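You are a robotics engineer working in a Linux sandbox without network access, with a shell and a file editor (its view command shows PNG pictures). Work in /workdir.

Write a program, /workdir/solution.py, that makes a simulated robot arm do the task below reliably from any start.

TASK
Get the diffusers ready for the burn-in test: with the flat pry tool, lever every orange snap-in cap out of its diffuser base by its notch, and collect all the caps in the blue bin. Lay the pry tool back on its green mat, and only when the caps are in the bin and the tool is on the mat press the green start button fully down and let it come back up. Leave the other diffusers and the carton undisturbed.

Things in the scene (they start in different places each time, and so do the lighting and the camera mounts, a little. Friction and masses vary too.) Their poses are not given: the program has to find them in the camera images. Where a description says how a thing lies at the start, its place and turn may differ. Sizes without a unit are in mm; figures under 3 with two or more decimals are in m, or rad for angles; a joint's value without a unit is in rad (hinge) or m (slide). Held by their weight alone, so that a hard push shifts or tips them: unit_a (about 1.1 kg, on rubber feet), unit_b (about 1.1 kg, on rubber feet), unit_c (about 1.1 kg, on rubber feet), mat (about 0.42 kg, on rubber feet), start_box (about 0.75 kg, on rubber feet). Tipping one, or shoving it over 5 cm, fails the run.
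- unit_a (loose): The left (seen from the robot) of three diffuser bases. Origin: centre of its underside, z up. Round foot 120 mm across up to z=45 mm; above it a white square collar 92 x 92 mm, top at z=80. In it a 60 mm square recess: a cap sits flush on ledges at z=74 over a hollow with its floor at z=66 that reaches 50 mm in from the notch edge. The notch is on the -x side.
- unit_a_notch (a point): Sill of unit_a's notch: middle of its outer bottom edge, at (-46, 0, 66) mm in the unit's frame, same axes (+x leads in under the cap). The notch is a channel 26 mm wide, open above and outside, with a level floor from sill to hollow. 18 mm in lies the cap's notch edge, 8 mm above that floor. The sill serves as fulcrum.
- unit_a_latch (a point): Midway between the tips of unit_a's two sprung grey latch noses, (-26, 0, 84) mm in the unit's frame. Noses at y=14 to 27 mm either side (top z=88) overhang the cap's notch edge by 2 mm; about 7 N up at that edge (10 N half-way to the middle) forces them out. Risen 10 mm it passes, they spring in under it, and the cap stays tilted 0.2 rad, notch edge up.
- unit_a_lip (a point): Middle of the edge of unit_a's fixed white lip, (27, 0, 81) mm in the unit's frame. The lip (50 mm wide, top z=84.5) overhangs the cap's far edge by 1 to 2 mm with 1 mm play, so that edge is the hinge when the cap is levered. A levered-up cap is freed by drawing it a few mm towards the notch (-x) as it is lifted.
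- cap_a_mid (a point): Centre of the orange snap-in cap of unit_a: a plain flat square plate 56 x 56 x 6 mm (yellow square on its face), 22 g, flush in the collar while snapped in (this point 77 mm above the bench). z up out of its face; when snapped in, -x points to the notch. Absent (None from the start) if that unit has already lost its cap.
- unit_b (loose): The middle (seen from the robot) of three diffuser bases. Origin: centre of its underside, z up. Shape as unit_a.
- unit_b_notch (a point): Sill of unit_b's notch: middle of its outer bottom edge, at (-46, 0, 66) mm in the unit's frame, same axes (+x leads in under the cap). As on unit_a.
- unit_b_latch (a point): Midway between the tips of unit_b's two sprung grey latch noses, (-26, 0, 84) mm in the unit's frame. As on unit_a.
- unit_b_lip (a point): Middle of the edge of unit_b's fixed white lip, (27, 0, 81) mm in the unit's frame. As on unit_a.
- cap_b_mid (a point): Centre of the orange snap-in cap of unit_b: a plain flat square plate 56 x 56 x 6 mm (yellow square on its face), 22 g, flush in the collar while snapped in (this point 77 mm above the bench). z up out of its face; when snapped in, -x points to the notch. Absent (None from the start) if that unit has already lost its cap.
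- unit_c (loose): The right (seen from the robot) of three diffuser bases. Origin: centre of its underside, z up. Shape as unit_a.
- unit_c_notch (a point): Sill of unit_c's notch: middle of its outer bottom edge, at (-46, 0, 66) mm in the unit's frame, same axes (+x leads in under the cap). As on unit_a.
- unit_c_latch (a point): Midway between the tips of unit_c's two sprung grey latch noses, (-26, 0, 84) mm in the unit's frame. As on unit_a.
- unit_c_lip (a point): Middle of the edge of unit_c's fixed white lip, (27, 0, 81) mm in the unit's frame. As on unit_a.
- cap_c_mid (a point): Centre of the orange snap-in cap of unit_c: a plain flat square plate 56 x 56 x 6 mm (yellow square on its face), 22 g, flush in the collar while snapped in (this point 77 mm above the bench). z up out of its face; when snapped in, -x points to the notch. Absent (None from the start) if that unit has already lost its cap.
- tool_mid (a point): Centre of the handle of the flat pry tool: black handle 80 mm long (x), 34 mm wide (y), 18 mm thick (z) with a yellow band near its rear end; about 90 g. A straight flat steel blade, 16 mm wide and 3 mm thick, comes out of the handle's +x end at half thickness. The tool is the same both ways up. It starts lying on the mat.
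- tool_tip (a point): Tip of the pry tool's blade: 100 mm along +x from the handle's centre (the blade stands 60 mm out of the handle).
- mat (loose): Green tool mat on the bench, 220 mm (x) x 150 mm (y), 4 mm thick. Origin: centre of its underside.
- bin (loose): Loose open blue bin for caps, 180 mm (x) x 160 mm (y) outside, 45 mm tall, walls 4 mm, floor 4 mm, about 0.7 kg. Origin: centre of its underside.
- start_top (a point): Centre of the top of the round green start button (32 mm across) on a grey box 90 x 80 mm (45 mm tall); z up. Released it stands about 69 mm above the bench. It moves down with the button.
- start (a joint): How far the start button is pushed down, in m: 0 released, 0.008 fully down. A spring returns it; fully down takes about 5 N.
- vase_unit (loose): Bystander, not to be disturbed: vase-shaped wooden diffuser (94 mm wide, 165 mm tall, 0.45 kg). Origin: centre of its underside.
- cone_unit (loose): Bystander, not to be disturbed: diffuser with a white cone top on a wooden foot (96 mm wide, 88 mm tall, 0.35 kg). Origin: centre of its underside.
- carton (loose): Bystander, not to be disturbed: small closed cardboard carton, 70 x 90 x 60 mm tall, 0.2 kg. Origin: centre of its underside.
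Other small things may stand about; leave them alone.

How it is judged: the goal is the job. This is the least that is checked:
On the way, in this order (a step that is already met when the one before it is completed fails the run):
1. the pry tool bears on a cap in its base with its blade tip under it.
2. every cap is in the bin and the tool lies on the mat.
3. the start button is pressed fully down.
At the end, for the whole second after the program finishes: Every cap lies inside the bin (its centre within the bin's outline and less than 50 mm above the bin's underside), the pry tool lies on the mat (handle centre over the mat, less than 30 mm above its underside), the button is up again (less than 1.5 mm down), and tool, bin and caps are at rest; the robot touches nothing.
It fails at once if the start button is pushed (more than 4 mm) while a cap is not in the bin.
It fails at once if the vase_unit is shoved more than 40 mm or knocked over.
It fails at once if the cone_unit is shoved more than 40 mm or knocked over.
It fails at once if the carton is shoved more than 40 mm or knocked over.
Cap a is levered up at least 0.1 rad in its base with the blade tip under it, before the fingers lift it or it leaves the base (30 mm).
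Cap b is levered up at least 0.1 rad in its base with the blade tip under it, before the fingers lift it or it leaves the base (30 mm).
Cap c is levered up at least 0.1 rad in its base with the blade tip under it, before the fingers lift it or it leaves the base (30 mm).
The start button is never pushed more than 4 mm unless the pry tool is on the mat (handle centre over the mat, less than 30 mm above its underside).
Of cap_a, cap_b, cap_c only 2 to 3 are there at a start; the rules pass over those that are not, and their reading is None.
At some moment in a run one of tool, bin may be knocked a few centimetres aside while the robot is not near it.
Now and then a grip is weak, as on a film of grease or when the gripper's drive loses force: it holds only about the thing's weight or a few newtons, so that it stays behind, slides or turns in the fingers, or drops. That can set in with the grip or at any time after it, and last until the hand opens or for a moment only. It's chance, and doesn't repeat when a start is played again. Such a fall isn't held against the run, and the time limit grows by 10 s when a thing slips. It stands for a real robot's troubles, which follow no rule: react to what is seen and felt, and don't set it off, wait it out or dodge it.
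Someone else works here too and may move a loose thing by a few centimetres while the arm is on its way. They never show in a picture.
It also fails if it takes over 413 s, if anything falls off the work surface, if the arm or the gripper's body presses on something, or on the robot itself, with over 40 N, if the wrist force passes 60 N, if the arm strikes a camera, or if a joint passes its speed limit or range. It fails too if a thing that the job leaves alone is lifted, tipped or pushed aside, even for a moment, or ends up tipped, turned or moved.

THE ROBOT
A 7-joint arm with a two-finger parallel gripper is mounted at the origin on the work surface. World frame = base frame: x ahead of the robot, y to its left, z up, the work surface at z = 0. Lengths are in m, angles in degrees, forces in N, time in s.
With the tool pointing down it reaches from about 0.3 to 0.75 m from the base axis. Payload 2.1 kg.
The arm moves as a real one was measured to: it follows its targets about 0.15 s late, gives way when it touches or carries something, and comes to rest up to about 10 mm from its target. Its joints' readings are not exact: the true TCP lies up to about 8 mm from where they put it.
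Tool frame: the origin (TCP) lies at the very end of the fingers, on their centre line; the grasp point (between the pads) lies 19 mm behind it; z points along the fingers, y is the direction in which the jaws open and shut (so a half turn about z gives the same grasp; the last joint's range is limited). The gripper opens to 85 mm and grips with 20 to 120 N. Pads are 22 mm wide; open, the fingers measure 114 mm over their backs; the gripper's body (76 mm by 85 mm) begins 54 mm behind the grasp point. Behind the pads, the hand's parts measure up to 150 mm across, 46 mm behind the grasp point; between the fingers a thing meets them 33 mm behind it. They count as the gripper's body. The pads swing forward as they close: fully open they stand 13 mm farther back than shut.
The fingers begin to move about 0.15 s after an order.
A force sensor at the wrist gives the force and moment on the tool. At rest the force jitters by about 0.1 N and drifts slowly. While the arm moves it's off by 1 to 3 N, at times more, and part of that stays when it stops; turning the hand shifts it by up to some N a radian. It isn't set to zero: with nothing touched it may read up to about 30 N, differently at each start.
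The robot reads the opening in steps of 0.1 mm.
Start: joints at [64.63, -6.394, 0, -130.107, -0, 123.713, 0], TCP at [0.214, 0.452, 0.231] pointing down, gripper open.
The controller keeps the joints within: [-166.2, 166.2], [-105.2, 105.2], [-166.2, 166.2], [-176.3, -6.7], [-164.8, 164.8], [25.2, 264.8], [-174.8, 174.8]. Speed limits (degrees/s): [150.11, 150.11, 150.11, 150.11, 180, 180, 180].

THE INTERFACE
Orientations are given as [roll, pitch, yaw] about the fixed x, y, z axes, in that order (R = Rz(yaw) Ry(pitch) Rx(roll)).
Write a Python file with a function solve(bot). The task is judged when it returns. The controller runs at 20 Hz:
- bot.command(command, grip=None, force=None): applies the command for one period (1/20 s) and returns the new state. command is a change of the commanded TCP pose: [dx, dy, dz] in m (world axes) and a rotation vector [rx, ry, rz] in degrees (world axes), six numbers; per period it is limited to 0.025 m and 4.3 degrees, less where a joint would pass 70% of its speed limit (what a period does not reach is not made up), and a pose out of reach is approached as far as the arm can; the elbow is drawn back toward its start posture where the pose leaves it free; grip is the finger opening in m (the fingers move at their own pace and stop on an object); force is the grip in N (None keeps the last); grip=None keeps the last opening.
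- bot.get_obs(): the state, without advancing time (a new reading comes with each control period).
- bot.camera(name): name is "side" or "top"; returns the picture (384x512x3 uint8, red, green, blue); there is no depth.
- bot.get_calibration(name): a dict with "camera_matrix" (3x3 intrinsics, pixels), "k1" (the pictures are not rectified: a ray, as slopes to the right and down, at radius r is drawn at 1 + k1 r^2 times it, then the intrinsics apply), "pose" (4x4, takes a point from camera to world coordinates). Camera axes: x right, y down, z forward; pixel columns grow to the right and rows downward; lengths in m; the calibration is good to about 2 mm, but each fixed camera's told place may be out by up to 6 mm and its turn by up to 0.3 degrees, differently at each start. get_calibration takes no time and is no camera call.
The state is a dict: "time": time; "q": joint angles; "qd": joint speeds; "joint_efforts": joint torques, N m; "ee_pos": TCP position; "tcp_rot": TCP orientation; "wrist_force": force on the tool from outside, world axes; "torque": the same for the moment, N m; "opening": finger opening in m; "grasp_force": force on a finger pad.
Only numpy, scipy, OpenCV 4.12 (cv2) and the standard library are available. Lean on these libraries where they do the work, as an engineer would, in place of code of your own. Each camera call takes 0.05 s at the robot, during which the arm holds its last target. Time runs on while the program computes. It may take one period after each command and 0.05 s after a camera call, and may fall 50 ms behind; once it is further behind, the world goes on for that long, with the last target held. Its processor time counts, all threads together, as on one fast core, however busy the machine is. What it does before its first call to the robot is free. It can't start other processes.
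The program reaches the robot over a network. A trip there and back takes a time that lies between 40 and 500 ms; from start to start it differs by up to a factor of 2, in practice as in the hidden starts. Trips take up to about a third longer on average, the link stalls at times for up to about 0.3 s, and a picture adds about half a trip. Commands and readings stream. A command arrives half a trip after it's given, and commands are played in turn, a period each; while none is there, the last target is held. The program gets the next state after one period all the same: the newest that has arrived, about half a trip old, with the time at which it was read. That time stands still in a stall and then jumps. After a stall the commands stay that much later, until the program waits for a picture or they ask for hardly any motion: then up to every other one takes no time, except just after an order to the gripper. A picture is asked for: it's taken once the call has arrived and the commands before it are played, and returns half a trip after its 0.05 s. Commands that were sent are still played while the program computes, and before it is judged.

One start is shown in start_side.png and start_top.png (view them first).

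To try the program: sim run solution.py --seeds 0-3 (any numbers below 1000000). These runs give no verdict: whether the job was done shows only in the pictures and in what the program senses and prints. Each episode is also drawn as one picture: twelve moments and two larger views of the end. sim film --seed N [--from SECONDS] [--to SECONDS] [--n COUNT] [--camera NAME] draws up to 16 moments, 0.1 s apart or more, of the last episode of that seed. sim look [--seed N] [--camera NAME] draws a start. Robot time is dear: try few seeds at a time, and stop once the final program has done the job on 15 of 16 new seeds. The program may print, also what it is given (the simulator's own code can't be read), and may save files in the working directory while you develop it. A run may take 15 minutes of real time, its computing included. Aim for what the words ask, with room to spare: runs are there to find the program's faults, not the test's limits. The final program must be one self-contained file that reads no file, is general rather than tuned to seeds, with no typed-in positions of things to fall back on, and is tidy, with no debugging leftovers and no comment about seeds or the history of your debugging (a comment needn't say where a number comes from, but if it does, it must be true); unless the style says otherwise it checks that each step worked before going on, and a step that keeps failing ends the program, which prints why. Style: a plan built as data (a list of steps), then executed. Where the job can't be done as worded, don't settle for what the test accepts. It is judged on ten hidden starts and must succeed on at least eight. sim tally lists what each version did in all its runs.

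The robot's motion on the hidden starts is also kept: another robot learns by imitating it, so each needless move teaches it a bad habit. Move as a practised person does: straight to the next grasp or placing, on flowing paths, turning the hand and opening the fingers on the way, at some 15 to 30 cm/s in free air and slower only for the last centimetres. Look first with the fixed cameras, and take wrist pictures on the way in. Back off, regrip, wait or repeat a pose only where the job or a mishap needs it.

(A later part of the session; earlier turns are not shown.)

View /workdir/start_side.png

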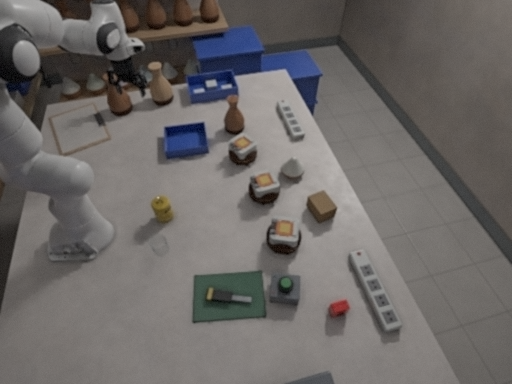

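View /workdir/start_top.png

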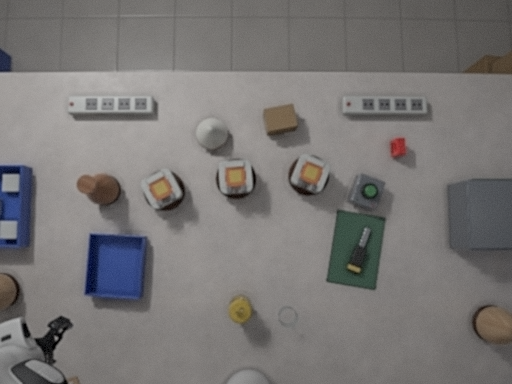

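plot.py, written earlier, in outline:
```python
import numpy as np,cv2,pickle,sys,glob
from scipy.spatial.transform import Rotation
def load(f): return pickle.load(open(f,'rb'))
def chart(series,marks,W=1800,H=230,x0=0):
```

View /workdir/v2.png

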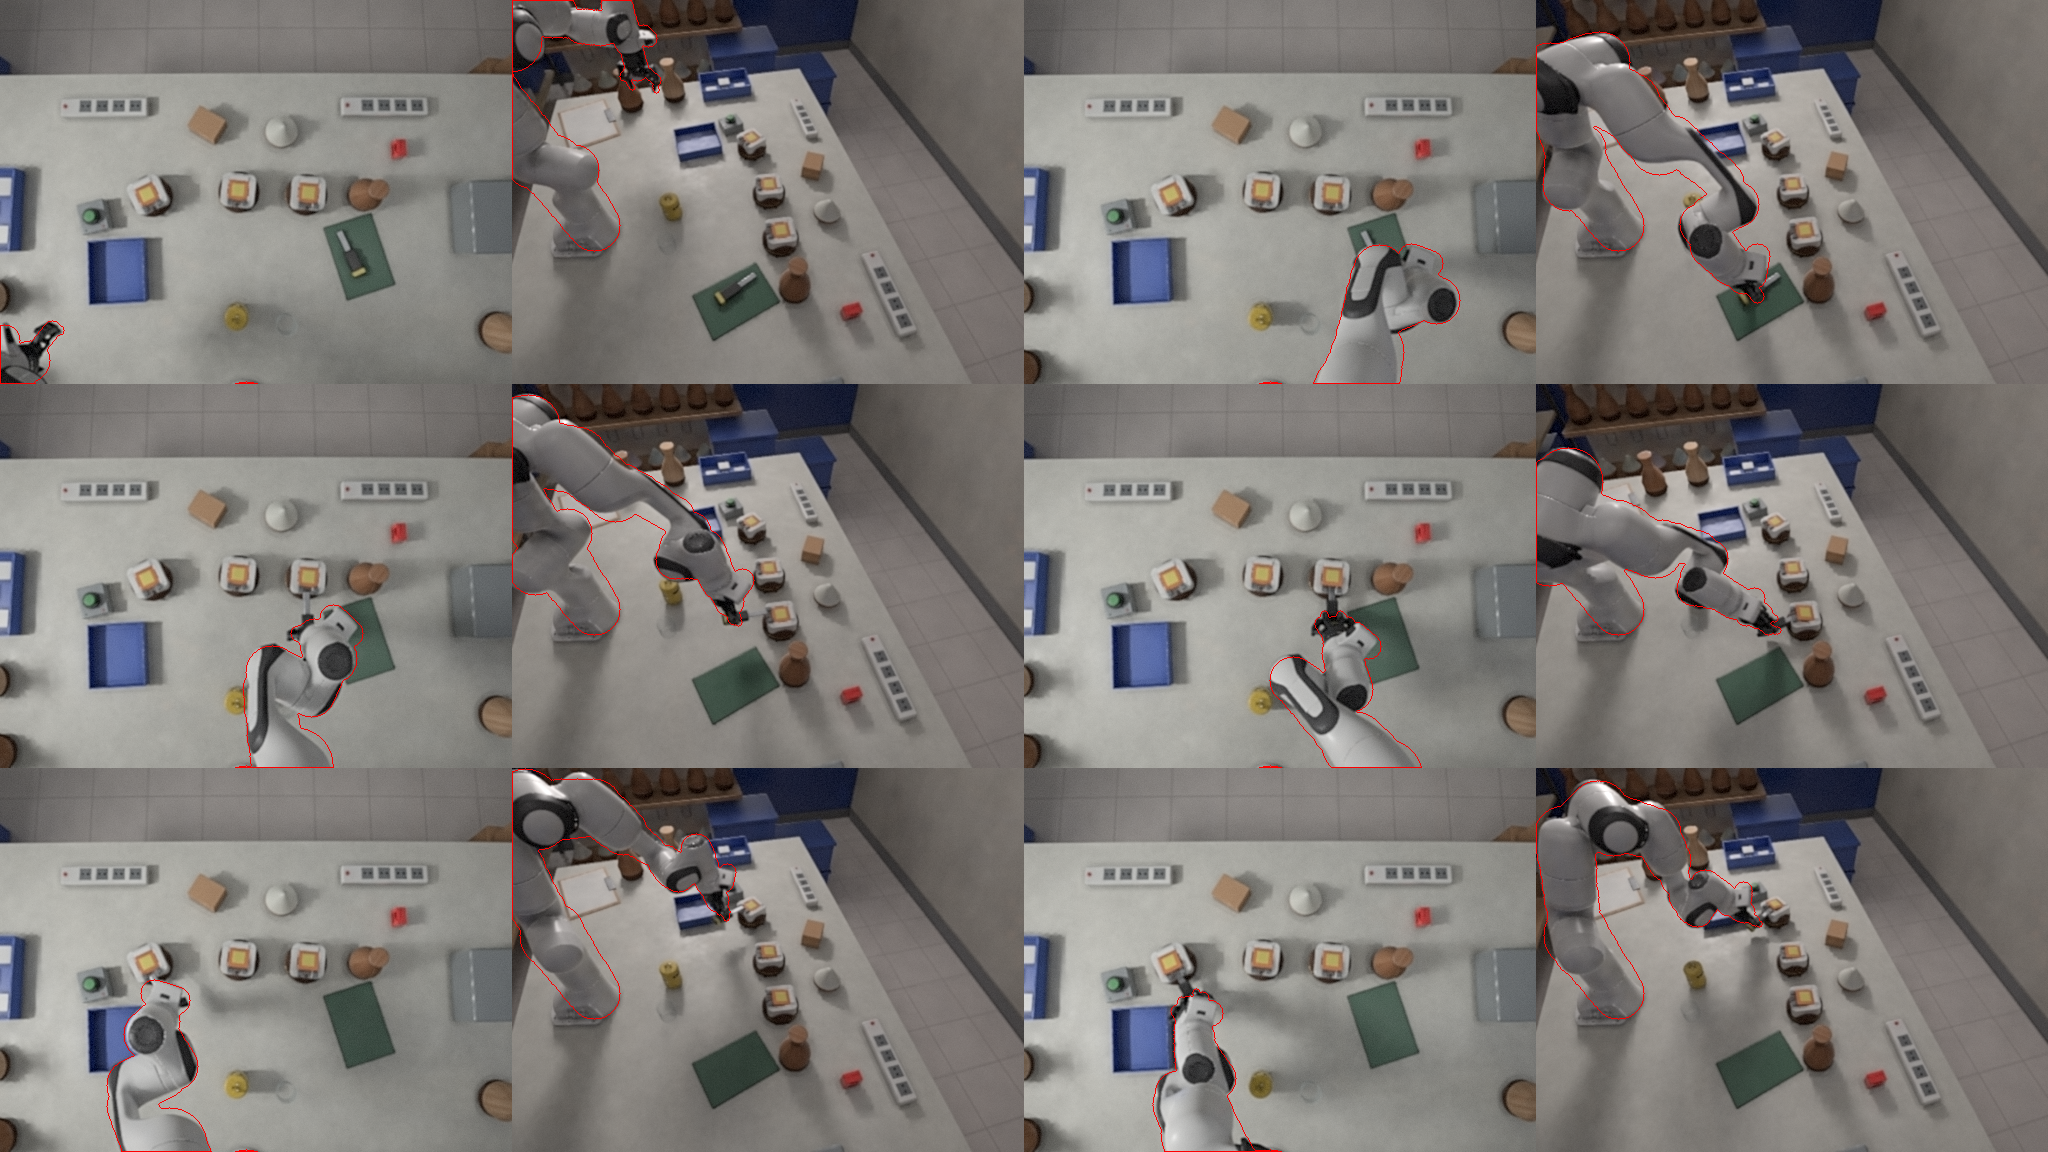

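```bash
cd /workdir; cat > p_things.py <<'E'
# ---------------------------------------------------------------- finding things

ALL_COLOURS = np.eye(3)
HUE_ONLY = np.array([[1, 0, -1], [1.5, -1.5, 0]]).T

CAP_TOP, BUTTON_TOP, MAT_TOP, BIN_TOP = 0.080, 0.069, 0.004, 0.045
CAP_PARTS = [box((-18, 18), (-18, 18), (0,)), box((-27, 27), (-28, 28), (0,))]  # about the centre of its face
CAP_WINDOW = box((-38, 38), (-38, 38), (0,))
TOOL_PARTS = [box((-38, -24), (-17.5, 17.5), (-9, 9.5)), box((-40, 40), (-17, 17), (-9, 9)),
              box((40, 100), (-8, 8), (-1.5, 1.5))]  # band, handle, blade
TOOL_WINDOW = np.vstack([box((-52, 52), (-27, 27), (-9, 12)), box((110,), (-18, 18), (0,))])
BAND = np.array([-0.031, 0, 0.006])


def grid(xs, ys, z):
    return box(xs, ys, (z,))


def find_caps(view, z):
    """Poses of the faces of the caps in view, were they at height z; their turn is known to a quarter turn."""
    caps = []
    rim = np.array([p for p in grid(range(-40, 41, 10), range(-40, 41, 10), 0) if abs(p).max() > 0.035])
    for level in (0.24, 0.17, 0.31):
        for blob in view.blobs(view.warm > level, z, least=40):
            if not (0.036 < blob.width and 0.046 < blob.length < 0.072):
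                continue
            warm, red = np.percentile(view.warm[blob.pixels], 75), np.percentile(view.red[blob.pixels], 90)
            apart = np.percentile(view.sample(view.warm, blob.pose(rim)), 80) < 0.33 * warm
            if apart and warm > 0.25 and 0.36 < red / warm < 0.8 \
                    and all(distance(blob.pose, cap) > 0.04 for cap in caps):
                caps.append(blob.pose)
    return caps


def fit_cap(views, guess, spread=(0.01, 0.01, 0, 0.2, 0)):
    return fit_model(views, CAP_PARTS, CAP_WINDOW, guess, spread, HUE_ONLY)


def facing_notch(view, cap):
    """The cap's pose turned so that -x points to the side with the dark latches."""
    turns = [Pose.of(cap.p, cap.yaw + k * np.pi / 2) for k in range(4)]
    turns = [t for t in turns if t.R[:, 0] @ t.p > -0.1]
    latches = grid((-38, -35, -32), range(-24, 25, 4), 4)
    return min(turns, key=lambda t: view.sample(view.grey, t(latches)).mean())


def find_button(view):
    discs = [b for b in view.blobs(view.green > 0.05, BUTTON_TOP, least=20)
             if 0.022 < b.width and b.length < 0.06 and view.green[b.pixels].max() > 0.09]
    if not discs:
        return None
    disc = max(discs, key=lambda b: view.green[b.pixels].max())
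    weights = np.maximum(view.green[disc.pixels] - 0.5 * view.green[disc.pixels].max(), 0)
    return Pose(view.camera.on_plane(np.average(disc.pixels, axis=1, weights=weights)[::-1], BUTTON_TOP))


def tool_likeness(views, positions, rotations):
    """For each pose, how well a yellow band, a dark handle and a lighter blade show there."""
    def mean_of(view, image, points):
        world = positions[:, None] + np.einsum("nij,mj->nmi", rotations, points)
        seen = view.sample(view.seen, world)
        return (view.sample(image, world) * seen).sum(1) / (seen.sum(1) + 1e-6), seen.mean(1) > 0.2

    score = 0
    for view in views:
        band, band_seen = mean_of(view, view.yellow / (view.grey + 0.2), grid((-31,), (-10, 0, 10), 8))
        handle, handle_seen = mean_of(view, view.grey, grid((-12, 4, 20, 34), (-10, 0, 10), 8))
        tint, _ = mean_of(view, abs(view.red) + abs(view.warm), grid((0, 20, 34, 55, 70, 85), (-3, 3), 4))
        blade, blade_seen = mean_of(view, np.minimum(view.grey, 1), grid((50, 64, 78, 92), (0,), 1))
        score = score + 2 * np.minimum(band, 0.2) * band_seen + (0.75 - handle - 2 * tint) * handle_seen \
            + 0.4 * (blade - 0.5) * blade_seen
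    return score / len(views)


def fit_tool(views, guess, spread):
    return fit_model(views, TOOL_PARTS, TOOL_WINDOW, guess, spread, ALL_COLOURS)


def find_tool(views, lying_flat=True):
    """The tool's pose, or None. Unless it is taken to lie flat, two views are needed."""
    heights, rises = ([0.02], [0]) if lying_flat else (np.arange(0.018, 0.11, 0.012), np.arange(-0.75, 0.8, 0.15))
    rotations = np.array([Pose.of(UP, yaw, rise).R for yaw in np.arange(0, 2 * np.pi, 0.1) for rise in rises])
    best, best_score = None, 0.35
    for view in views:
        for blob in view.blobs((view.yellow > 0.11 * (view.grey + 0.2)) & (view.red < 0.6 * view.yellow), 0.02):
            if blob.length > 0.055 or blob.width > 0.036:
                continue
            for z in heights:
                band = view.camera.on_plane(np.mean(blob.pixels, axis=1)[::-1], z)
                if any(v.sample(v.seen, band[None]) > 0.5 and v.sample(v.yellow, band[None]) < 0.04 for v in views):
                    continue
                positions = band - rotations @ BAND
                scores = tool_likeness(views, positions, rotations)
                scores[positions[:, 2] + 0.1 * rotations[:, 2, 0] < -0.01] = 0
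                if scores.max() > best_score:
                    best, best_score = Pose(positions[scores.argmax()], rotations[scores.argmax()]), scores.max()
    if best is None:
        return None
    free = 0 if lying_flat else 1
    pose, quality = fit_tool(views, best, (0.01, 0.01, 0.01 * free, 0.2, 0.2 * free))
    if DEBUG: print('tool',best_score,quality)
    return pose if quality > 0.5 else None


def fit_rectangle(view, inside, guess, size):
    """Follow a coloured rectangle that may be partly hidden and may have moved by some centimetres."""
    step, half, reach = 0.003, 45, 25
    ticks = np.arange(-half - reach, half + reach + 1) * step * 1000
    plan = view.sample((2 * inside.astype(np.float32) - 1) * view.seen, guess(grid(ticks, ticks, 0)))
    plan = plan.reshape(len(ticks), len(ticks))
    cells = grid(ticks[reach:-reach], ticks[reach:-reach], 0)
    moved = np.hypot(*np.mgrid[-reach:reach + 1, -reach:reach + 1])
    options = []
    for turn in np.arange(-7, 8) * 0.06:
        shape = (abs(cells @ Pose.of(UP, turn).R)[:, :2] < np.divide(size, 2)).all(1)
        score = cv2.matchTemplate(plan, shape.reshape(2 * half + 1, -1).astype(np.float32), cv2.TM_CCORR)
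        score -= 4 * moved + 100 * abs(turn)
        row, column = np.unravel_index(score.argmax(), score.shape)
        options.append((score.max(), (row - reach) * step, (column - reach) * step, turn))
    score, x, y, turn = max(options)
    return nudged(guess, (x, y, 0, turn, 0)) if score > 300 else guess


def find_rectangle(view, inside, size, z):
    blobs = view.blobs(cv2.morphologyEx(inside.astype(np.uint8), cv2.MORPH_CLOSE, np.ones((3, 3))), z, least=600)
    blobs = [b for b in blobs if 0.8 * size[1] < b.width < 1.3 * size[1] and 0.8 * size[0] < b.length < 1.25 * size[0]]
    if not blobs:
        return None
    pose = min(blobs, key=lambda b: abs(b.length - size[0]) + abs(b.width - size[1])).pose
    return fit_rectangle(view, inside, Pose.of(pose.p, wrap(pose.yaw, np.pi)), size)


def mat_pixels(view):
    return (view.red < -0.045) & (view.green > 0.01)


def bin_pixels(view):
    return view.blue > 0.12


def align_cameras(cameras, sightings):
    """Correct the cameras' told poses, as little as needed, so that they agree on points of known height.

    sightings: for each point, where each camera puts it."""
    told = [camera.pose for camera in cameras]
    sightings = np.array(sightings).transpose(1, 0, 2)
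    pixels = [camera.project(points) for camera, points in zip(cameras, sightings)]

    def residuals(x):
        for camera, pose, change in zip(cameras, told, x.reshape(2, 6)):
            camera.pose = twisted(pose, change * np.repeat([0.003, 0.0025], 3))
        a, b = (camera.on_plane(uv, sightings[0, :, 2:]) for camera, uv in zip(cameras, pixels))
        return np.r_[x, (a - b)[:, :2].ravel() / 0.0008]

    residuals(least_squares(residuals, np.zeros(12), loss="soft_l1", f_scale=2, max_nfev=8).x)

E
python3 - <<'E'
s=open('/workdir/p_head.py').read()
s+='''
def distance(a, b):
    """How far apart two poses are, seen from above."""
    return np.hypot(*(a.p - b.p)[:2])

'''
open('/workdir/p_head.py','w').write(s)
E
cat > lib.py <<'E'
DEBUG=False
exec(''.join(open(f'/workdir/p_{n}.py').read() for n in('head','arm','vis','things')))
from plot import load
import time,glob,sys
np.set_printoptions(precision=1,suppress=True,linewidth=200)
def fmt(p): return 'None' if p is None else '(%.1f %.1f %.1f | %.1f %.1f)'%(*p.p*1000,np.degrees(p.yaw),np.degrees(p.rise))
E
cat > t7.py <<'E'
exec(open('lib.py').read());DEBUG=True
for f in sorted(glob.glob('data/g*')):
  d=load(f)
  for c in('top','side'):
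    for im in d[c][:2]:
        t=time.time();v=Picture(im,Camera(d[c+'_cal']),d['obs']);t1=time.time()
        caps=[fit_cap([v],facing_notch(v,x)) for x in sorted(find_caps(v,.08),key=lambda c:c.p[1])];t2=time.time()
        T=find_tool([v]);t3=time.time()
        print(c,[fmt(p)+'%.2f'%q for p,q in caps],fmt(T),fmt(find_button(v)),fmt(find_rectangle(v,mat_pixels(v),(.22,.15),.004)),fmt(find_rectangle(v,bin_pixels(v),(.18,.16),.045)))
        print(np.diff([t,t1,t2,t3,time.time()])*1000)
  for h in (16,17,18,19,20):
    CAP_PARTS[0]=box((-h,h),(-h,h),(0,));v=Picture(d['top'][0],Camera(d['top_cal']),d['obs']);print(h,fit_cap([v],caps[0][0])[1])
  CAP_PARTS[0]=box((-18,18),(-18,18),(0,))
  P0=TOOL_PARTS[0]
  for a in (-40,-38,-36):
    for b in(-28,-26,-24,-22):
      TOOL_PARTS[0]=box((a,b), (-17.5, 17.5), (-9, 9.5));print(a,b,round(fit_tool([v],T,(.01,.01,0,.2,0))[1],3),end='; ')
  TOOL_PARTS[0]=P0
E
python3 t7.py
```

```text
tool 0.79508877 0.8293355671579096
top ['(595.3 -175.2 80.0 | -5.2 0.0)0.93', '(604.6 19.5 80.0 | -5.9 0.0)0.93', '(594.4 271.9 80.0 | 26.2 0.0)0.92'] (400.1 -311.6 14.0 | 24.3 0.0) (536.6 434.9 69.0 | 0.0 0.0) (418.5 -329.9 4.0 | 16.9 0.0) (382.8 360.9 45.0 | -0.2 0.0)
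[13.9 51.  17.6 63.2]
tool 0.80607724 0.8284079070933168
top ['(595.3 -175.2 80.0 | -5.3 0.0)0.93', '(604.6 19.5 80.0 | -5.9 0.0)0.93', '(594.3 271.9 80.0 | 26.2 0.0)0.92'] (400.1 -311.6 14.0 | 24.3 0.0) (536.5 434.8 69.0 | 0.0 0.0) (418.7 -330.3 4.0 | 17.1 0.0) (382.7 360.8 45.0 | -0.2 0.0)
[ 9.2 76.6 22.5 88.3]
tool 0.7629801 0.7675967208155592
side ['(588.5 -177.2 80.0 | -5.2 0.0)0.93', '(597.3 17.1 80.0 | -8.4 0.0)0.93', '(587.2 269.5 80.0 | 35.7 0.0)0.91'] (394.4 -309.2 14.0 | 22.5 0.0) (528.2 426.4 69.0 | 0.0 0.0) (412.4 -331.9 4.0 | 17.0 0.0) (376.8 342.3 45.0 | -84.4 0.0)
[10.4 63.2 31.9 78.5]
tool 0.7437397 0.7642967145284288
side ['(588.2 -177.2 80.0 | -4.0 0.0)0.93', '(597.2 17.1 80.0 | -8.1 0.0)0.93', '(587.1 270.0 80.0 | -14.7 0.0)0.83'] (394.3 -309.2 14.0 | 22.6 0.0) (528.0 425.8 69.0 | 0.0 0.0) (412.6 -331.9 4.0 | 16.8 0.0) (376.2 341.9 45.0 | -83.7 0.0)
[ 7.9 47.5 37.8 83.5]
16 0.938365661830298
17 0.9360358202664572
18 0.9323158489114263
19 0.9275375712667365
20 0.9220536175528934
-40 -28 0.813; -40 -26 0.815; -40 -24 0.81; -40 -22 0.799; -38 -28 0.845; -38 -26 0.853; -38 -24 0.848; -38 -22 0.835; -36 -28 0.864; -36 -26 0.879; -36 -24 0.88; -36 -22 0.868; tool 0.77695143 0.8115201345946015
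top ['(572.8 -220.7 80.0 | -32.7 0.0)0.91', '(672.8 58.8 80.0 | -8.8 0.0)0.91'] (407.8 -413.8 14.0 | 9.9 0.0) (606.6 -353.4 69.0 | 0.0 0.0) (420.1 -385.4 4.0 | 11.1 0.0) (378.2 346.9 45.0 | 0.6 0.0)
[ 7.  19.9 14.3 49. ]
tool 0.79082024 0.8110536823128937
top ['(572.9 -220.7 80.0 | -32.7 0.0)0.91', '(672.8 58.8 80.0 | -8.8 0.0)0.91'] (407.8 -413.7 14.0 | 9.9 0.0) (606.7 -353.3 69.0 | 0.0 0.0) (420.2 -385.4 4.0 | 11.0 0.0) (378.3 346.9 45.0 | 0.6 0.0)
[ 5.3 19.7 14.5 50.8]
tool 0.7705142 0.760337190739167
side ['(576.5 -233.9 80.0 | -32.4 0.0)0.92', '(677.0 44.2 80.0 | -7.3 0.0)0.93'] (412.3 -424.3 14.0 | 7.7 0.0) (610.2 -370.0 69.0 | 0.0 0.0) (423.7 -398.8 4.0 | 10.8 0.0) (382.6 314.9 45.0 | 89.8 0.0)
[ 5.9 26.7 18.5 50.2]
tool 0.7756401 0.7601290559438627
side ['(576.4 -233.9 80.0 | -32.5 0.0)0.92', '(677.0 44.2 80.0 | -7.3 0.0)0.93'] (412.3 -424.4 14.0 | 7.8 0.0) (610.0 -370.0 69.0 | 0.0 0.0) (424.0 -398.7 4.0 | 10.9 0.0) (384.2 314.5 45.0 | 89.2 0.0)
[ 5.3 26.  17.4 50.6]
16 0.9447460491341576
17 0.9412640017534066
18 0.936404622861452
19 0.9305544236977599
20 0.9239201690721367
-40 -28 0.791; -40 -26 0.784; -40 -24 0.765; -40 -22 0.735; -38 -28 0.801; -38 -26 0.812; -38 -24 0.805; -38 -22 0.784; -36 -28 0.792; -36 -26 0.82; -36 -24 0.831; -36 -22 0.822;
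```

```bash
cd /workdir; cat > t8.py <<'E'
exec(open('lib.py').read())
rows=[]
d=load(sorted(glob.glob('data/g*'))[0]);d2=load(sorted(glob.glob('data/g*'))[1])
for d,c,P in((d,'top',(.604,.0195)),(d,'top',(.594,.272)),(d2,'top',(.573,-.22)),(d,'side',(.597,.017))):
    cam=Camera(d[c+'_cal']);u,v=cam.project(np.array([*P,.08])).astype(int)
    im=d[c][0][v-22:v+22,u-22:u+22];Y=cv2.cvtColor(im,cv2.COLOR_RGB2YCrCb).astype(int)
    t=[im]+[np.dstack([np.clip(x,0,255).astype(np.uint8)]*3) for x in(Y[...,0]*1.25,(Y[...,1]-120)*6,(136-Y[...,2])*5)]
    rows.append(np.hstack([cv2.resize(x,None,fx=9,fy=9,interpolation=cv2.INTER_NEAREST) for x in t]))
cv2.imwrite('v2.png',np.vstack(rows)[...,::-1])
E
python3 t8.py
```

View /workdir/v2.png

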